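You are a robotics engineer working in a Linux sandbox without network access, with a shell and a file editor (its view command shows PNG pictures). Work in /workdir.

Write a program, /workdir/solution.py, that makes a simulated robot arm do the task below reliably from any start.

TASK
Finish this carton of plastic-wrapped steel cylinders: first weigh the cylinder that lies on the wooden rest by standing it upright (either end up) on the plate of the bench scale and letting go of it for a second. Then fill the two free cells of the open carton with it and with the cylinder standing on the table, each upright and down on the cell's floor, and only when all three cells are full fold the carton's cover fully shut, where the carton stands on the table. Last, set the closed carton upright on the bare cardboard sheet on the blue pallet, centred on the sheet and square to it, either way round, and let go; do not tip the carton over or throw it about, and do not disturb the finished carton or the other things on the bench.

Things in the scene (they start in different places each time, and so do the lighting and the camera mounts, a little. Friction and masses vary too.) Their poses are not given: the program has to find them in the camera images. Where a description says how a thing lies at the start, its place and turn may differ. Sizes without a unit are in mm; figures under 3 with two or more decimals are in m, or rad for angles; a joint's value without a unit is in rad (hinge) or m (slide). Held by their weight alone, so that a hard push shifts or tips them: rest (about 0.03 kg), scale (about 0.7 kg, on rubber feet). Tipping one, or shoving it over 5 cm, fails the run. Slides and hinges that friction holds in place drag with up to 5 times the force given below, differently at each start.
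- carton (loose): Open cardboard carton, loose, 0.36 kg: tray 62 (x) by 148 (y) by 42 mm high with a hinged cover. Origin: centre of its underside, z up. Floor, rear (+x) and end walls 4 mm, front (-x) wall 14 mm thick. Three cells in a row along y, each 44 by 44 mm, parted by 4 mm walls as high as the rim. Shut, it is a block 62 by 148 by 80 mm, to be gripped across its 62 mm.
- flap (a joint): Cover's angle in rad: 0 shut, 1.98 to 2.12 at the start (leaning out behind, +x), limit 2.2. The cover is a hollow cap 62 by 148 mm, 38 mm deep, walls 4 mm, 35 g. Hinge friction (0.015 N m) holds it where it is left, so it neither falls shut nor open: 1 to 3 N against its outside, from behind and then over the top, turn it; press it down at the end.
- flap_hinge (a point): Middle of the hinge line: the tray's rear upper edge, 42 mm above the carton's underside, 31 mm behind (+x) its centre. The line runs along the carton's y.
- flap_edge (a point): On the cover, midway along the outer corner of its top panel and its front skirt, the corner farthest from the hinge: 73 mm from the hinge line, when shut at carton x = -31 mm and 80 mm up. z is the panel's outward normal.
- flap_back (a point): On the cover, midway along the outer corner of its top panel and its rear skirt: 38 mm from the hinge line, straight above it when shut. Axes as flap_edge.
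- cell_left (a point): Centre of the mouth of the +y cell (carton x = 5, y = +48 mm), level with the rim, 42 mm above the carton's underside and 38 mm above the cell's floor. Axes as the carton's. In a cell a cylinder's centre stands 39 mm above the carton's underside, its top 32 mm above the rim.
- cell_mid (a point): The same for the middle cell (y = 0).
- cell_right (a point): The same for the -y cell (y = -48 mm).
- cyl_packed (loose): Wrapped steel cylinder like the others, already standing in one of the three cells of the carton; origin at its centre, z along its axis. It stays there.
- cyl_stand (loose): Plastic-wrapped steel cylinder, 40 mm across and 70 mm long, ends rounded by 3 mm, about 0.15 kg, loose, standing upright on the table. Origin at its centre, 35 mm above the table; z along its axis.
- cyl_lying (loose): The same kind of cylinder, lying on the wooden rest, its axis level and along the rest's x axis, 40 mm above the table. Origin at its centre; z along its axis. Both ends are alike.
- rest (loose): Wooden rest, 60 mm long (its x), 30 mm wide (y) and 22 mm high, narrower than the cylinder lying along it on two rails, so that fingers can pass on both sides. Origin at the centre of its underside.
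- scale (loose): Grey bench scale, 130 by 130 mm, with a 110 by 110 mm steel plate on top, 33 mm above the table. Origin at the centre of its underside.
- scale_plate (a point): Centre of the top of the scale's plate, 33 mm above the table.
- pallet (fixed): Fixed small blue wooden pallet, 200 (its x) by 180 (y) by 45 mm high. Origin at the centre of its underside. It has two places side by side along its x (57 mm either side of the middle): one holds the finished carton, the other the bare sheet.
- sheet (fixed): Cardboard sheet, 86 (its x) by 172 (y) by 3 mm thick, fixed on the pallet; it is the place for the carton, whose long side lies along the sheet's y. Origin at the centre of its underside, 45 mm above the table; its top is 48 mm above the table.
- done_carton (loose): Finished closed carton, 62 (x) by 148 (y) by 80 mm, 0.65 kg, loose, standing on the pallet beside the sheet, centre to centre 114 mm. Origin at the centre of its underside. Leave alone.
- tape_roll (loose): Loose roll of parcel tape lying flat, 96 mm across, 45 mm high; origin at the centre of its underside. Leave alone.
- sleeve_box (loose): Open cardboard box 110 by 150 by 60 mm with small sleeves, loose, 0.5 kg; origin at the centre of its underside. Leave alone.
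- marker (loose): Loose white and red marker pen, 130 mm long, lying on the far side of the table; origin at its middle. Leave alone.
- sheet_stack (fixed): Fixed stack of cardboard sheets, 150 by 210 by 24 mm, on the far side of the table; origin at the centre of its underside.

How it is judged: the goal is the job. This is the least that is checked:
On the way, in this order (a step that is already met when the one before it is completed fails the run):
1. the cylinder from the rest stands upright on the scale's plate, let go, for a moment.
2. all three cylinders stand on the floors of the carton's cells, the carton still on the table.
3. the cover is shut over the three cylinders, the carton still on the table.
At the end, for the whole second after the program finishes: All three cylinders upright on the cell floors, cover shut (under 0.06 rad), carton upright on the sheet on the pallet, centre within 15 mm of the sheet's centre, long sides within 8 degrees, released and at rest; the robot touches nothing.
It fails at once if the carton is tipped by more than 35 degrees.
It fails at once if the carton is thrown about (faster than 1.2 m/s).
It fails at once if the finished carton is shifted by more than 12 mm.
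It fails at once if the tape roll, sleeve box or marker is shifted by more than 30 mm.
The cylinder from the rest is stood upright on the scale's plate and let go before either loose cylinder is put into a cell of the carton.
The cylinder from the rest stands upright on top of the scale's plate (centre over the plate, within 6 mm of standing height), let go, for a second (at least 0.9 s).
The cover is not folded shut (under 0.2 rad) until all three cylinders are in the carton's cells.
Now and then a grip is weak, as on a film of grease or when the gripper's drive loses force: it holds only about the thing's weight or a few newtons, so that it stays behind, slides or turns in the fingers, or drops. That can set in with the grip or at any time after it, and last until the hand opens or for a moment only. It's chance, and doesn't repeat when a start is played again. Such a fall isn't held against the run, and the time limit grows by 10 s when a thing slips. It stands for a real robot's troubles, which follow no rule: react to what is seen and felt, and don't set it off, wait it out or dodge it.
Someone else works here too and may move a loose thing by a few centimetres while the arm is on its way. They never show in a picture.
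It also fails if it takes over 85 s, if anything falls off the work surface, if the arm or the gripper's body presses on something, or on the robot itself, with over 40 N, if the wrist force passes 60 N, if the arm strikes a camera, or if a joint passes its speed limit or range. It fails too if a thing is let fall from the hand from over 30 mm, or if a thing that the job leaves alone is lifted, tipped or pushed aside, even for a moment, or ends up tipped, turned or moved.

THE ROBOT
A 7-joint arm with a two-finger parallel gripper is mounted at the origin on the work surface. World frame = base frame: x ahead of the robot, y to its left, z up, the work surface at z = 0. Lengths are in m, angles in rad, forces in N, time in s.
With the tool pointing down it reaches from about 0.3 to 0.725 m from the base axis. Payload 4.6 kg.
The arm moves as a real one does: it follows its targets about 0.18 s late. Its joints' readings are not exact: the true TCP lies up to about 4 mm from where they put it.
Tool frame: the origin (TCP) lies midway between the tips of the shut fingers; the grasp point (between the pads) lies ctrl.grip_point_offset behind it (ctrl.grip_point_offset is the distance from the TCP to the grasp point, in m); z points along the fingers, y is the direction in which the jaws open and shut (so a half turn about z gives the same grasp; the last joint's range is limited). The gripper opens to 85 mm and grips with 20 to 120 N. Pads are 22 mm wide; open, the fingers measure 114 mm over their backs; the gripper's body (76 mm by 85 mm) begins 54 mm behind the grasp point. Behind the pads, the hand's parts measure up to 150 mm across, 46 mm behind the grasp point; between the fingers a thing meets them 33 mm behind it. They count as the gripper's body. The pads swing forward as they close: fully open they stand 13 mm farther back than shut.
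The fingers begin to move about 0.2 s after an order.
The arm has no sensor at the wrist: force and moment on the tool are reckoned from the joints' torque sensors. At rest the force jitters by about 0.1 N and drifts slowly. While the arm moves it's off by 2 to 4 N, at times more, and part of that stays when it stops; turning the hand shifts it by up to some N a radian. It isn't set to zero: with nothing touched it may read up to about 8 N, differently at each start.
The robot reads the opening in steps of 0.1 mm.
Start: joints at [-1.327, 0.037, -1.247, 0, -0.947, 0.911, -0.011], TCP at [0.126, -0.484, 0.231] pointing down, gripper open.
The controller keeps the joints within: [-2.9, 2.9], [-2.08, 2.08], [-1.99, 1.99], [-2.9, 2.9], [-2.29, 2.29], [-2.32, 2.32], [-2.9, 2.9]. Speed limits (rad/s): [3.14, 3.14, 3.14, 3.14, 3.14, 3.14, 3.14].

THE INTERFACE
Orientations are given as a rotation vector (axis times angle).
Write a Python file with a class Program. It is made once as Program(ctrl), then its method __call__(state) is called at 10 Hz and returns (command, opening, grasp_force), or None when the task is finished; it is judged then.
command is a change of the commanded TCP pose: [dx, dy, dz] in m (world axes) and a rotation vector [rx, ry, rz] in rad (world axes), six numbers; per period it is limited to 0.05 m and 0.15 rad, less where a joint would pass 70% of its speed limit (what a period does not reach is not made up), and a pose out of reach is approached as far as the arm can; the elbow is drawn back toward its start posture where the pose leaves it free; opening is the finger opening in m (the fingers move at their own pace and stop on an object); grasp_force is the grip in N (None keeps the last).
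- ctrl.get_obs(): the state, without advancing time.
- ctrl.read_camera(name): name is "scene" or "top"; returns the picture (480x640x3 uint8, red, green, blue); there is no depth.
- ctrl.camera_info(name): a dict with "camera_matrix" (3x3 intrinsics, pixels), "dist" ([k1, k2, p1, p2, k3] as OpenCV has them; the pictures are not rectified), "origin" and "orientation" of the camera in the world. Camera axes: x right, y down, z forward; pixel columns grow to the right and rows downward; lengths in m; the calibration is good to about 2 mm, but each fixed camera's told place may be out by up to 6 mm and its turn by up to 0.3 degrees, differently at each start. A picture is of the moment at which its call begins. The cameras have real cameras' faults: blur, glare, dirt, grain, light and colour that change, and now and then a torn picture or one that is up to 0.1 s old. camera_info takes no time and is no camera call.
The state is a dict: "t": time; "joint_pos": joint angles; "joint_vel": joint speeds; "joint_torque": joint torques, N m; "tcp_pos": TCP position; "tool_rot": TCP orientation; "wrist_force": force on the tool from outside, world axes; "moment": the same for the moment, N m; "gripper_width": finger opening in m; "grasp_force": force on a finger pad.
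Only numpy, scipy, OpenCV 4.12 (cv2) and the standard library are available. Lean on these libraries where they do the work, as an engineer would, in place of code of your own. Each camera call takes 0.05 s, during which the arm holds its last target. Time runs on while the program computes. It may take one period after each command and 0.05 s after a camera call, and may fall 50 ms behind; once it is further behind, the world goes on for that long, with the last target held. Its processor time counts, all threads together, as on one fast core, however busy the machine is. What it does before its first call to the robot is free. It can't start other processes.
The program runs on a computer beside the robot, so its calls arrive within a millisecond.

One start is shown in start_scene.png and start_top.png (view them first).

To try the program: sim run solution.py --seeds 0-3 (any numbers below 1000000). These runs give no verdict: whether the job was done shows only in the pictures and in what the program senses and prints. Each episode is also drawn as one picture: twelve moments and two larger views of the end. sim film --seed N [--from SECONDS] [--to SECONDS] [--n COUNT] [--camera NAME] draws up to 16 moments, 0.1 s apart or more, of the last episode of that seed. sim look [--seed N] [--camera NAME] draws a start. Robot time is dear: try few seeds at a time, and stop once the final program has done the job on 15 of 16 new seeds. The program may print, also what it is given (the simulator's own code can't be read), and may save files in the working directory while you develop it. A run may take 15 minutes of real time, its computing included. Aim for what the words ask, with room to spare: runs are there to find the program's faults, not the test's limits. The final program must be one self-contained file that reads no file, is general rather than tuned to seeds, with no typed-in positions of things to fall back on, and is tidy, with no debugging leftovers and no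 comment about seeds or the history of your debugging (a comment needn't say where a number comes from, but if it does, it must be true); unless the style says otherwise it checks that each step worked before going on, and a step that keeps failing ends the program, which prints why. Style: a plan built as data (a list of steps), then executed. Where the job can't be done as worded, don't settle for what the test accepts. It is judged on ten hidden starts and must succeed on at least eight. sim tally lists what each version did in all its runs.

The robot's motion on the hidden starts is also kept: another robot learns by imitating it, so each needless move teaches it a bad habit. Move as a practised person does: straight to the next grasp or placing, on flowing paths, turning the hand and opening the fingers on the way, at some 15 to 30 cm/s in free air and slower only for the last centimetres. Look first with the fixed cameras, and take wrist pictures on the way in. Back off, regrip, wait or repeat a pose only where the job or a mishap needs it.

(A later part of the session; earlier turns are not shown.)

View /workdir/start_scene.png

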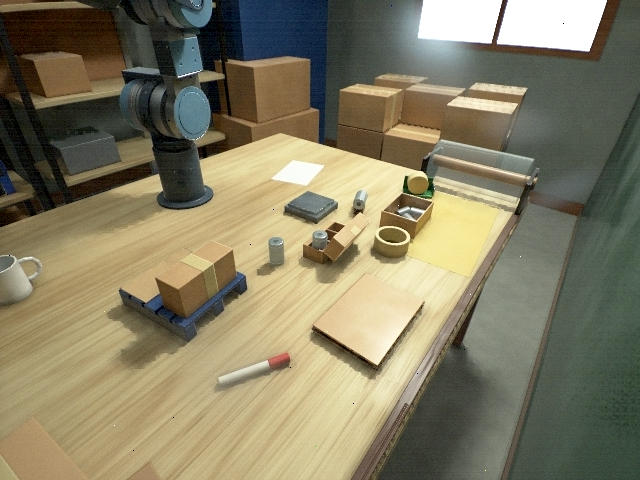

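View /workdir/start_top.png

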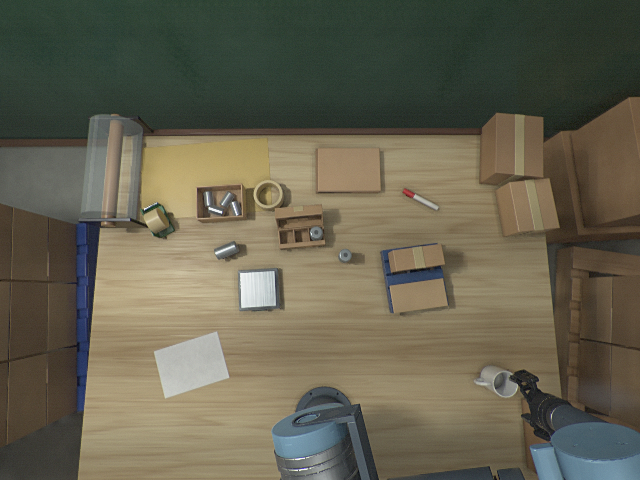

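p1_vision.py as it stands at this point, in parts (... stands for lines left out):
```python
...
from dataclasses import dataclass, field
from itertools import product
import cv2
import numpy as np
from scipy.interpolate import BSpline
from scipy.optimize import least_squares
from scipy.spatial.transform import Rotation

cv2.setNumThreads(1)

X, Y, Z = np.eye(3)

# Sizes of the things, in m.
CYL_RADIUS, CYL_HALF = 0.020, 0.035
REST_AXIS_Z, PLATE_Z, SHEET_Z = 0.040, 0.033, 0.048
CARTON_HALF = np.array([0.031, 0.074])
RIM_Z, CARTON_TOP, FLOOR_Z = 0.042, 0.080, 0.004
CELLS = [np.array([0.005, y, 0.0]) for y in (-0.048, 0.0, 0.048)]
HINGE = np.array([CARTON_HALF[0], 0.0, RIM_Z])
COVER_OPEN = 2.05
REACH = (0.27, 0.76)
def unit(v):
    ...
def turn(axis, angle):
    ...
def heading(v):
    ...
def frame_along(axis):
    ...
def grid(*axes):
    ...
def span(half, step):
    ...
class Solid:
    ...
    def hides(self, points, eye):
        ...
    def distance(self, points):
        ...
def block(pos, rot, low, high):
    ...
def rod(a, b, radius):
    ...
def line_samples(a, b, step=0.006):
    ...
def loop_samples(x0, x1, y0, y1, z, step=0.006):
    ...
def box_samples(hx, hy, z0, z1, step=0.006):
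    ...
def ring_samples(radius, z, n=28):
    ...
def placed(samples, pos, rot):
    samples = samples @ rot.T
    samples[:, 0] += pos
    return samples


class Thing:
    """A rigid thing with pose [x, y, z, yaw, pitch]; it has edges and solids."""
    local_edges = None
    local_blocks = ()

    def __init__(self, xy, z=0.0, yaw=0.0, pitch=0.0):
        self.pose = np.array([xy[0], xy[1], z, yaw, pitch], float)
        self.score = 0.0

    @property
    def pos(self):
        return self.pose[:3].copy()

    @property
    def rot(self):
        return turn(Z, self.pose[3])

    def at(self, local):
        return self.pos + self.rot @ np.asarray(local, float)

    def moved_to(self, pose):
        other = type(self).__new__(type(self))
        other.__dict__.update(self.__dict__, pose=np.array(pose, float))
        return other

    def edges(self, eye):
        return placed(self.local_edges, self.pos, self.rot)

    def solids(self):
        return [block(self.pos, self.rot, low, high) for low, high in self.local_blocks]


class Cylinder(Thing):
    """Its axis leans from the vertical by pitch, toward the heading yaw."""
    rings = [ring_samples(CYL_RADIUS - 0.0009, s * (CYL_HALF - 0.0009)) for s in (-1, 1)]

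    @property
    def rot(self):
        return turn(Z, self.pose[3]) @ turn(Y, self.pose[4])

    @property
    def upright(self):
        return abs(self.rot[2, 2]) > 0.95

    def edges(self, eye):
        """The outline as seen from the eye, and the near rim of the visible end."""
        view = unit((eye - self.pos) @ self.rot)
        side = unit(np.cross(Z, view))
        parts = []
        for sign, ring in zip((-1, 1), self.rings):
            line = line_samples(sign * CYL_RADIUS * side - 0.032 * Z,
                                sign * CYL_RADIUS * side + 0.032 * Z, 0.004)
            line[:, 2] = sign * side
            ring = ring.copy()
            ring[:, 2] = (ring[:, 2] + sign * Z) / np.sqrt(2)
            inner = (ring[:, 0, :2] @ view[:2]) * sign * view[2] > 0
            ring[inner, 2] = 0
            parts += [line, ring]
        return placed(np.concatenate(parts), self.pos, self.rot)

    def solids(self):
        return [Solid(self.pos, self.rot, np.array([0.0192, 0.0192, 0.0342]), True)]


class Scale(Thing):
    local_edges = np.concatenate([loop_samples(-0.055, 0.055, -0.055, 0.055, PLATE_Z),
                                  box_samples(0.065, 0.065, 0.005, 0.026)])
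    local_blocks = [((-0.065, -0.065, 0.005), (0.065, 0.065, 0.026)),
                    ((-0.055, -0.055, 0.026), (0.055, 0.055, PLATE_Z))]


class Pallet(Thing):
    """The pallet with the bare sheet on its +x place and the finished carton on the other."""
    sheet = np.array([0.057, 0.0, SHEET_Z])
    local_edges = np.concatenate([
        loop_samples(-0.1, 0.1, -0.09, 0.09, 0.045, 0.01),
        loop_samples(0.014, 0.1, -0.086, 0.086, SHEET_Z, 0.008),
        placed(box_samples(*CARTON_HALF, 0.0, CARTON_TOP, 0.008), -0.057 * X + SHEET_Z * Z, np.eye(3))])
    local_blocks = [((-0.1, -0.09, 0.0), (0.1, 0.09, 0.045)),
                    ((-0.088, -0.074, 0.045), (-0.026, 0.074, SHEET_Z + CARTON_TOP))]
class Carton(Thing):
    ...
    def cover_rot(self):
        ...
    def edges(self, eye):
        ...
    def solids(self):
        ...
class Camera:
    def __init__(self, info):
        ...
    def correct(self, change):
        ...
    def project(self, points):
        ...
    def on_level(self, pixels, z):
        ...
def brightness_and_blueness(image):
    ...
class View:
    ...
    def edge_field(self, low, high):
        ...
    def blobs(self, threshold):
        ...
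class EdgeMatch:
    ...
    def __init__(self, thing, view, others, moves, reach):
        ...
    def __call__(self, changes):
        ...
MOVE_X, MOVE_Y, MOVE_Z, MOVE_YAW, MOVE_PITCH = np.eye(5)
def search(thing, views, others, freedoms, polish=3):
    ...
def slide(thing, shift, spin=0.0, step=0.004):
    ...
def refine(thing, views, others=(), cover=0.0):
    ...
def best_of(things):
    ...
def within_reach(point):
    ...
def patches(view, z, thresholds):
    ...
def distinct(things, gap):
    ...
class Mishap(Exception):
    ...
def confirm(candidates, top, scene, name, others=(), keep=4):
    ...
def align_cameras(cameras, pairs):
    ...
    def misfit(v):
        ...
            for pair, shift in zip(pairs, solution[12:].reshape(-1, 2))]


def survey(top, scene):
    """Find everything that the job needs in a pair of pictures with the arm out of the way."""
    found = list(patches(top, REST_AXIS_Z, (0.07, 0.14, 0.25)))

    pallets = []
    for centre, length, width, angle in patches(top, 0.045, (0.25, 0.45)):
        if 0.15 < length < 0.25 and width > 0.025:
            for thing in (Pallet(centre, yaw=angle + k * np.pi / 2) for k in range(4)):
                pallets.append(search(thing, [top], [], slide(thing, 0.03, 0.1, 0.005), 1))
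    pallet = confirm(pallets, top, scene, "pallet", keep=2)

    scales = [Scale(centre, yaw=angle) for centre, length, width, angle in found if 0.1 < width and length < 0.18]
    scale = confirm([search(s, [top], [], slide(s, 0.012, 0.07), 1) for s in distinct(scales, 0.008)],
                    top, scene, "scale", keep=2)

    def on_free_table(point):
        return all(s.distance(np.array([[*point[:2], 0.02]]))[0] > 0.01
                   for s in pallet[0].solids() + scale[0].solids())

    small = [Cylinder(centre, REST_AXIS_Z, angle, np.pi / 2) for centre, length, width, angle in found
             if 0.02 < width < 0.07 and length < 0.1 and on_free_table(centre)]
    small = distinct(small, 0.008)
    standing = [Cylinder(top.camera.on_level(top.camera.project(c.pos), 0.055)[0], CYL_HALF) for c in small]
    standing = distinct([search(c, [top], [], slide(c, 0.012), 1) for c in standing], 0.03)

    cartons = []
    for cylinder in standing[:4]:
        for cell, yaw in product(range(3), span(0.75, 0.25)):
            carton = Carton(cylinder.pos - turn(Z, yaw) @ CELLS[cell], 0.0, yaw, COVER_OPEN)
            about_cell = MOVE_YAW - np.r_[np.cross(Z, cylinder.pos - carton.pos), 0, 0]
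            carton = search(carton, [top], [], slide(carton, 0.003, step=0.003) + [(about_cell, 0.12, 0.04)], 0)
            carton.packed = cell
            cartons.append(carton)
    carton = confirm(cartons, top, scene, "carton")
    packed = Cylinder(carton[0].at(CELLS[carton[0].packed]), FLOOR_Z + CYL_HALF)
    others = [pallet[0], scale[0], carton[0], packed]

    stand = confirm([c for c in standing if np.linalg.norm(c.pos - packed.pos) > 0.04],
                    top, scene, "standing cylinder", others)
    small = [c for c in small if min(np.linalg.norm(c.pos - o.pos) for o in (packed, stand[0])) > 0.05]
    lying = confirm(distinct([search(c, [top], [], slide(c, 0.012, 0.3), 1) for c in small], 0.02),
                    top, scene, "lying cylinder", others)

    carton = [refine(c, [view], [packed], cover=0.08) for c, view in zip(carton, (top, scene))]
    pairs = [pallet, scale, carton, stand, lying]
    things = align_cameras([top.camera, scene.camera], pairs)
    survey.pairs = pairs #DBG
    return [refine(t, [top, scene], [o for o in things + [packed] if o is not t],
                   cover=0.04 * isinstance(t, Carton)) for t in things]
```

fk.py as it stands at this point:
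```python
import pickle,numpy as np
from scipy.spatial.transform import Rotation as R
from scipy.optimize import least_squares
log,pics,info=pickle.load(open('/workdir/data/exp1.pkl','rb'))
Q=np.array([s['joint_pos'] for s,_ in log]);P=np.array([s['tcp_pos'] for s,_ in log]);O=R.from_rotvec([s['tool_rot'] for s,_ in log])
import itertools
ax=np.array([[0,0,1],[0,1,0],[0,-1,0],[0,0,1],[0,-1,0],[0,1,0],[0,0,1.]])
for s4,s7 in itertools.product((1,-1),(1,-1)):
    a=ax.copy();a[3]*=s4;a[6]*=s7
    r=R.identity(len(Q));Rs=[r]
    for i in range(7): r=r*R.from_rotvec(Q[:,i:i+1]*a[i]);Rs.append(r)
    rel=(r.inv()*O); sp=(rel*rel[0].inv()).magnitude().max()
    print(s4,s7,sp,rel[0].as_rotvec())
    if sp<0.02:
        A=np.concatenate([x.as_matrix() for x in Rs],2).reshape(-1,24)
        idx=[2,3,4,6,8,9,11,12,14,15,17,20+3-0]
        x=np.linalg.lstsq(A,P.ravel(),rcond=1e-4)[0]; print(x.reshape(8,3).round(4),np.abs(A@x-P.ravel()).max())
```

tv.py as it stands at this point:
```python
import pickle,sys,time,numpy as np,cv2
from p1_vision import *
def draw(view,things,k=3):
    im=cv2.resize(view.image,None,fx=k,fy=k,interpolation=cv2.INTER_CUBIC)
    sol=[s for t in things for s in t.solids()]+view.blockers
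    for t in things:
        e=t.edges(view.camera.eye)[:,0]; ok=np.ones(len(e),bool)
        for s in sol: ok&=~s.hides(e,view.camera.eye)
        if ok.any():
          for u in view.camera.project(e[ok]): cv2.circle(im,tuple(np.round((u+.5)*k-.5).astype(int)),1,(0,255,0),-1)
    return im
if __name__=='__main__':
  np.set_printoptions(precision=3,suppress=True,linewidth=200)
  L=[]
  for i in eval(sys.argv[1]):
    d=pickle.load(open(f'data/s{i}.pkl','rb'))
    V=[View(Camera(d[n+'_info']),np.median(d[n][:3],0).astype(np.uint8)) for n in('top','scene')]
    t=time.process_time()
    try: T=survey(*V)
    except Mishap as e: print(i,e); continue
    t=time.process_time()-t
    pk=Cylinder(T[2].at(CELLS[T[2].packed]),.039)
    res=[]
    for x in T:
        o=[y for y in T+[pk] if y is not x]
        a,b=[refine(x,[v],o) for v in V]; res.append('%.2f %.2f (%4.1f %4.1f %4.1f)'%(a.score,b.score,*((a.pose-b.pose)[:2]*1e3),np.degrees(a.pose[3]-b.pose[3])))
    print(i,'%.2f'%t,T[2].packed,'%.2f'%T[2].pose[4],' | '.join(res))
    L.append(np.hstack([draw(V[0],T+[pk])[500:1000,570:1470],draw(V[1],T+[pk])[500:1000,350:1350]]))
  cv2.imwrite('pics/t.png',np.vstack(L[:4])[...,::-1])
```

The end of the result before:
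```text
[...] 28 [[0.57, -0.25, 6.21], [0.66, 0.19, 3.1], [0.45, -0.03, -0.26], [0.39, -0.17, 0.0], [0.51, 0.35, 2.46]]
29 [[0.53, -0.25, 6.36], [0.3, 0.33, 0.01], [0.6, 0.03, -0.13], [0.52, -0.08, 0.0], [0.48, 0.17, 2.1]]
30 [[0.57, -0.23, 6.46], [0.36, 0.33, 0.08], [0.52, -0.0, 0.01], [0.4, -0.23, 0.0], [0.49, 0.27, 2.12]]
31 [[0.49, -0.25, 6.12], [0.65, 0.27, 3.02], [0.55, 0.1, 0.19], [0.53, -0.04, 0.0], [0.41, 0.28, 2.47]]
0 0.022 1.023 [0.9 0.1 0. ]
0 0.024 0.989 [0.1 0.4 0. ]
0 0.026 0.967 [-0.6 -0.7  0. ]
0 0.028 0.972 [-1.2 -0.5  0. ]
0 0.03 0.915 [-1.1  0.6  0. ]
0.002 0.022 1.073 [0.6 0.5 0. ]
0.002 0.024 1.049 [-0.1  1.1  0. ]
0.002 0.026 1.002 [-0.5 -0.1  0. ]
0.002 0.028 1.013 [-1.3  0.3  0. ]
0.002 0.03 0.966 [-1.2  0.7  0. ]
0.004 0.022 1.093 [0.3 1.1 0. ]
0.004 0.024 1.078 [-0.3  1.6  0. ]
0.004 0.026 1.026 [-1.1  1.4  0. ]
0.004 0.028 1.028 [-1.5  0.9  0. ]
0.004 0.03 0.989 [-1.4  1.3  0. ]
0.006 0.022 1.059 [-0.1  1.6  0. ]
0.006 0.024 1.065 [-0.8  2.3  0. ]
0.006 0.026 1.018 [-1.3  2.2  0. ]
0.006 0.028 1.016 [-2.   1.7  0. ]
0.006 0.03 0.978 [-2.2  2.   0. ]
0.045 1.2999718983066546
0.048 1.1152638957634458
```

```bash
cd /workdir; python3 - <<'E'
s=open('p1_vision.py').read()
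s=s.replace("box_samples(0.065, 0.065, 0.005, 0.026)","box_samples(0.065, 0.065, 0.003, 0.022)").replace("((-0.065, -0.065, 0.005), (0.065, 0.065, 0.026))","((-0.065, -0.065, 0.003), (0.065, 0.065, 0.022))").replace("(-0.055, -0.055, 0.026)","(-0.055, -0.055, 0.022)")
s=s.replace("-0.057 * X + SHEET_Z * Z","-0.057 * X + PALLET_Z * Z").replace("(-0.026, 0.074, SHEET_Z + CARTON_TOP)","(-0.026, 0.074, PALLET_Z + CARTON_TOP)")
s=s.replace("REST_AXIS_Z, PLATE_Z, SHEET_Z = 0.040, 0.033, 0.048","REST_AXIS_Z, PLATE_Z, PALLET_Z, SHEET_Z = 0.040, 0.033, 0.045, 0.048")
s=s.replace("0.09, 0.045, 0.01)","0.09, PALLET_Z, 0.01)").replace("(0.1, 0.09, 0.045)","(0.1, 0.09, PALLET_Z)").replace("(-0.088, -0.074, 0.045)","(-0.088, -0.074, PALLET_Z)")
a=s.index("    pallets = []"); b=s.index("    pallet = confirm")
s=s[:a]+'''    pallets = []
    for centre, length, width, angle in patches(top, PALLET_Z, (0.25, 0.45)):
        if 0.15 < length < 0.25 and width > 0.025:
            for thing in (Pallet(centre, yaw=angle + k * np.pi / 2) for k in range(4)):
                pallets.append(search(thing, [top], [], slide(thing, 0.06, 0.1, 0.005), 1))
'''+s[b:]
open('p1_vision.py','w').write(s)
E
cat > p2_arm.py <<'E'


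# ---------------------------------------------------------------- the arm
#
# A hand pose is [x, y, z, yaw, lean] of the grasp point. The jaws open level, along
# the heading yaw, and the hand leans about that line toward the heading yaw + 90 deg.

JOINT_AXES = np.array([Z, Y, -Y, Z, -Y, Y])
LINK_OFFSETS = np.array([0.2952 * Z, [0, 0, 0], 0.2773 * Z, [0, 0.0129, 0.2], 0.1958 * Z, 0.1393 * Z])
WRIST_TO_GRASP = 0.349
TOOL_DOWN = np.column_stack([-Y, -X, -Z])
FULLY_OPEN = 0.085

PERIOD = 0.1
SPEED, ACCELERATION, CREEP = 0.28, 0.7, 0.022
METRIC = np.array([1, 1, 1, 0.25, 0.25])   # counts a turn of the hand as path length
BUMP_FORCE = 14.0


def hand_rot(pose):
    """Axes of the hand: x along the jaws, z from the fingers to the wrist."""
    return turn(Z, pose[3]) @ turn(X, -pose[4])


def hand_solids(pose, width):
    pos, rot, w = pose[:3], hand_rot(pose), width / 2
    tip = 0.013 * (width / FULLY_OPEN) ** 2 - 0.019
    solids = [block(pos, rot, (-0.043, -0.038, 0.054), (0.043, 0.038, 0.15)),
              rod(pos + 0.15 * rot[:, 2], pos + WRIST_TO_GRASP * rot[:, 2], 0.042)]
    for side in (rot, rot @ turn(Z, np.pi)):
        solids += [block(pos, side, (w, -0.011, tip), (w + 0.015, 0.011, tip + 0.04)),
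                   block(pos, side, (w * 0.6, -0.019, tip + 0.04), (w + 0.033, 0.019, 0.09))]
    return solids


def arm_solids(joints):
    """Rough, generous shapes of the links: enough to tell what they hide."""
    pos, rot, places, axes = np.zeros(3), np.eye(3), [], []
    for offset, axis, angle in zip(LINK_OFFSETS, JOINT_AXES, joints):
        pos = pos + rot @ offset
        places.append(pos)
        axes.append(rot[:, 1])
        rot = rot @ turn(axis, angle)
    housings = [rod(places[i] - 0.115 * axes[i], places[i] + 0.115 * axes[i], radius)
                for i, radius in ((1, 0.11), (2, 0.1), (4, 0.085), (5, 0.07))]
    return housings + [rod(places[a], places[b], 0.065) for a, b in ((1, 2), (2, 4), (4, 5))]


def in_arm_range(pose):
    wrist = pose[:3] + WRIST_TO_GRASP * hand_rot(pose)[:, 2]
    return np.hypot(*wrist[:2]) > 0.33 and np.linalg.norm(wrist - LINK_OFFSETS[0]) < 0.78


def jaw_yaw(yaw, point):
    """Of the two yaws that give the same grasp, the one well inside the last joint's range."""
    lowest = heading(point) - 1.15
    return lowest + (yaw - lowest) % np.pi


def shifted(pose, vector):
    return pose + np.r_[vector, 0, 0]


def straight(a, b):
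    return np.linspace(a, b, 2 + int(np.linalg.norm((b - a) * METRIC) / 0.002))


def swoop(a, b, leave, arrive, via=(), rise=0.0):
    """A smooth curve of poses that leaves a and arrives at b along the given directions."""
    gap = b[:3] - a[:3]
    bend = min(0.035, 0.3 * np.linalg.norm(gap))
    first, last = a[:3] + bend * leave, b[:3] + bend * arrive
    if rise:
        top = max(first[2], last[2], min(first[2], last[2]) + rise)
        lifted = min(first[2], last[2]) + rise
        first[2], last[2] = np.clip([first[2], last[2]], lifted, top)
    points = np.array([a[:3], first, *via, last, b[:3]])
    knots = np.r_[0, 0, np.linspace(0, 1, len(points) - 1), 1, 1]
    curve = BSpline(knots, points, 2)(np.linspace(0, 1, 160))
    run = np.r_[0, np.cumsum(np.linalg.norm(np.diff(curve, axis=0), axis=1) + 1e-7)]
    share = np.clip((run - run[-1]) / min(run[-1], 0.55) + 1, 0, 1)
    return np.column_stack([curve, a[3:] + np.outer(share ** 2 * (3 - 2 * share), b[3:] - a[3:])])


class Path:
    """Poses with a timing: brisk in free air, easing through bends and into slow zones.

    Slow zones are (from, to, speed), with distances counted back from the end.
    """

    def __init__(self, *pieces, slow=(), speed=SPEED):
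        poses = np.concatenate(pieces)
        run = np.r_[0, np.cumsum(np.linalg.norm(np.diff(poses, axis=0) * METRIC, axis=1) + 1e-9)]
        even = np.linspace(0, run[-1], 3 + int(run[-1] / 0.002))
        self.poses = np.column_stack([np.interp(even, run, column) for column in poses.T])
        self.to_go, step = run[-1] - even, even[1]
        bend = np.linalg.norm(np.diff(self.poses * METRIC, 2, axis=0), axis=1) / step ** 2
        limit = np.r_[0, np.minimum(speed, np.sqrt(ACCELERATION / (bend + 1e-6))), 0]
        for far, near, zone_speed in slow:
            zone = (self.to_go <= far) & (self.to_go >= near)
            limit[zone] = np.minimum(limit[zone], zone_speed)
        gain = 2 * ACCELERATION * even
        speeds = np.sqrt(np.maximum(0, np.minimum(np.minimum.accumulate(limit ** 2 - gain) + gain,
                                                  np.minimum.accumulate((limit ** 2 + gain)[::-1])[::-1] - gain)))
        self.times = np.r_[0, np.cumsum(2 * step / (speeds[1:] + speeds[:-1]))]

    def __call__(self, t):
        return np.array([np.interp(t, self.times, column) for column in self.poses.T])

    def left(self, t):
        return np.interp(t, self.times, self.to_go)


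class Arm:
    """Turns hand poses into commands. Its moves are generators that yield once a period.

    Poses are in the world as the cameras see it; offset is what the joints' readings lack for that.
    """

    def __init__(self, grip_offset):
        self.grip_offset = grip_offset
        self.offset = np.zeros(3)
        self.opening, self.grip_force = FULLY_OPEN, 40.0
        self.held_width = None
        self.target = None
        self.forces = []

    def sense(self, state):
        self.state, self.time, self.width = state, state["t"], state["gripper_width"]
        rot = Rotation.from_rotvec(state["tool_rot"]).as_matrix() @ TOOL_DOWN.T
        middle = heading(state["tcp_pos"]) + 0.4
        yaw = middle + (heading(rot[:, 0]) - middle + np.pi) % (2 * np.pi) - np.pi
        self.pose = np.r_[state["tcp_pos"] + self.grip_offset * rot[:, 2] + self.offset,
                          yaw, np.arctan2(-rot[2, 1], rot[2, 2])]
        self.forces = self.forces[-7:] + [np.array(state["wrist_force"])]
        if self.target is None:
            self.target = self.pose.copy()

    def solids(self):
        return arm_solids(self.state["joint_pos"]) + hand_solids(self.pose, self.width)

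    def relocate(self, change):
        """The hand has been found to be this far from where it was thought to be."""
        self.offset = self.offset + change
        self.pose, self.target = shifted(self.pose, change), shifted(self.target, change)

    def command(self, pose):
        old, new = hand_rot(self.target), hand_rot(pose)
        move = pose[:3] - self.target[:3] - self.grip_offset * (new[:, 2] - old[:, 2])
        self.target = np.array(pose)
        yield np.r_[move, Rotation.from_matrix(new @ old.T).as_rotvec()], self.opening, self.grip_force
        if self.held_width and self.width < self.held_width - 0.012:
            raise Mishap("it slipped out of the fingers")

    def wait(self, seconds):
        end = self.time + seconds
        while self.time < end - 1e-6:
            yield from self.command(self.target)

    def settle(self, tolerance=0.001):
        """Let the arm catch up with its target; steer again if the controller cut a command short."""
        for _ in range(3):
            goal, end = self.target, self.time + 0.7
            while self.time < end:
                if np.linalg.norm((self.pose - goal) * METRIC) < tolerance:
                    return
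                yield from self.command(goal)
            self.target = self.pose.copy()
            yield from self.follow(Path(straight(self.target, goal)))
        raise Mishap("the hand does not reach its target")

    def follow(self, path, watch=None, feel=0.0, touch=4.0):
        """Move along a path. Returns whether it ended on a touch from below.

        Over the last stretch, feel, an upward force of touch ends the move. watch is called
        each period with the distance left, and may return a new end pose.
        """
        t, clock = 0.0, self.time - PERIOD
        shift = wanted = np.zeros(5)
        unloaded = None
        overtime = 2 * bool(feel)
        while t < path.times[-1] or np.any(shift != wanted) or overtime:
            overtime -= bool(overtime and t >= path.times[-1])
            goal = watch(path.left(t)) if watch else None
            if goal is not None:
                wanted = goal - path.poses[-1]
            behind = np.linalg.norm((wanted - shift) * METRIC)
            shift = wanted if behind < 0.012 else shift + (wanted - shift) * 0.012 / behind
            if behind < 0.012 or path.left(t) > 0.1:
                t += min(self.time - clock, 0.13)
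            clock = self.time
            yield from self.command(path(t) + shift)
            usual = np.median(self.forces, axis=0)
            if feel and path.left(t) < feel:
                unloaded = usual[2] if unloaded is None else unloaded
                if self.forces[-1][2] - unloaded > touch:
                    yield from self.command(self.pose)
                    return True
            if np.linalg.norm(self.forces[-1] - usual) > BUMP_FORCE:
                yield from self.command(self.pose)
                raise Mishap("the hand bumped into something")
        return False

    def close_on(self, width, force):
        self.opening, self.grip_force = 0.0, force
        start, before = self.time, np.inf
        while self.time < start + 0.4 or abs(before - self.width) > 0.0005 and self.time < start + 2:
            before = self.width
            yield from self.command(self.target)
        if abs(self.width - width) > 0.006:
            raise Mishap(f"the fingers closed to {self.width * 1000:.0f} mm, not {width * 1000:.0f}")
        self.held_width = width

    def let_go(self, opening):
        free = min(self.width + 0.008, opening - 0.002)
        self.opening, self.held_width = opening, None
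        end = self.time + 1.5
        while self.width < free:
            if self.time > end:
                raise Mishap("the fingers do not open")
            yield from self.command(self.target)
E
cat p1_vision.py p2_arm.py > tmpmod.py; cat > t3.py <<'E'
import pickle
from tmpmod import *
log,pics,info=pickle.load(open('/workdir/data/exp1.pkl','rb'))
L=[]
for st,s,t in pics[:6]:
    a=Arm(0.0187); a.sense(st); print(a.pose.round(3)); row=[]
    for n,im in(('scene',s),('top',t)):
        c=Camera(info[n]); px=grid(np.arange(0,640.),np.arange(0,480.))
        fl=cv2.undistortPoints(px[:,None],c.matrix,c.dist)[:,0]; P=c.eye+np.c_[fl,np.ones(len(fl))]@c.rot.T*2
        h=np.zeros(len(P),bool)
        for so in a.solids(): h|=so.hides(P,c.eye)
        m=h.reshape(640,480).T.astype(np.uint8).copy(); im=im.copy()
        cv2.drawContours(im,cv2.findContours(m,cv2.RETR_LIST,cv2.CHAIN_APPROX_NONE)[0],-1,(0,255,0),1); row.append(im)
    L.append(np.vstack(row))
cv2.imwrite('pics/t.png',np.vstack([np.hstack(L[:3]),np.hstack(L[3:])])[...,::-1])
E
python3 t3.py; cp pics/t.png pics/s.png; OMP_NUM_THREADS=1 python3 tv.py '[7,8,18,24]'
```

View /workdir/pics/s.png

View /workdir/pics/t.png

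```text
[ 0.45  -0.1    0.239 -0.     0.001]
[0.45  0.343 0.133 0.    0.781]
[ 0.35   0.315  0.132  0.    -0.899]
[ 0.6    0.315  0.132 -0.    -0.899]
[ 0.55   0.05   0.169 -0.     0.001]
[ 0.72   0.05   0.169 -0.     0.001]
7 1.63 0 2.01 1.55 0.84 ( 1.5  0.0 -0.1) | 1.26 1.00 (-0.2  0.4  0.1) | 0.94 1.13 ( 0.0  0.0 -0.5) | 1.40 1.28 (-0.9  0.1  0.0) | 1.43 1.29 ( 0.0 -0.7 -0.3)
8 1.85 0 2.09 1.24 1.15 ( 0.6 -0.1 -0.3) | 1.25 1.16 (-2.5  3.7  0.4) | 0.86 1.06 (-1.2 -0.3  0.0) | 1.49 1.07 (-2.0  0.5  0.0) | 1.47 1.19 (-0.7  0.6 -2.1)
18 1.64 0 2.01 1.16 0.88 (-0.6  0.6  0.2) | 1.15 1.16 (-0.4  1.2 -0.1) | 0.61 1.02 (-0.6 -0.4 -0.1) | 1.45 0.97 ( 1.0  0.1  0.0) | 1.51 1.22 (-2.2  1.8 -1.6)
24 1.54 0 2.04 1.30 1.57 (-0.1  0.6  0.0) | 1.45 1.16 (-0.1  1.0 -0.5) | 0.78 0.90 (-0.7 -1.6  0.2) | 1.51 1.33 (-0.5  1.3  0.0) | 1.78 1.36 (-0.2  1.1 -1.7)
```

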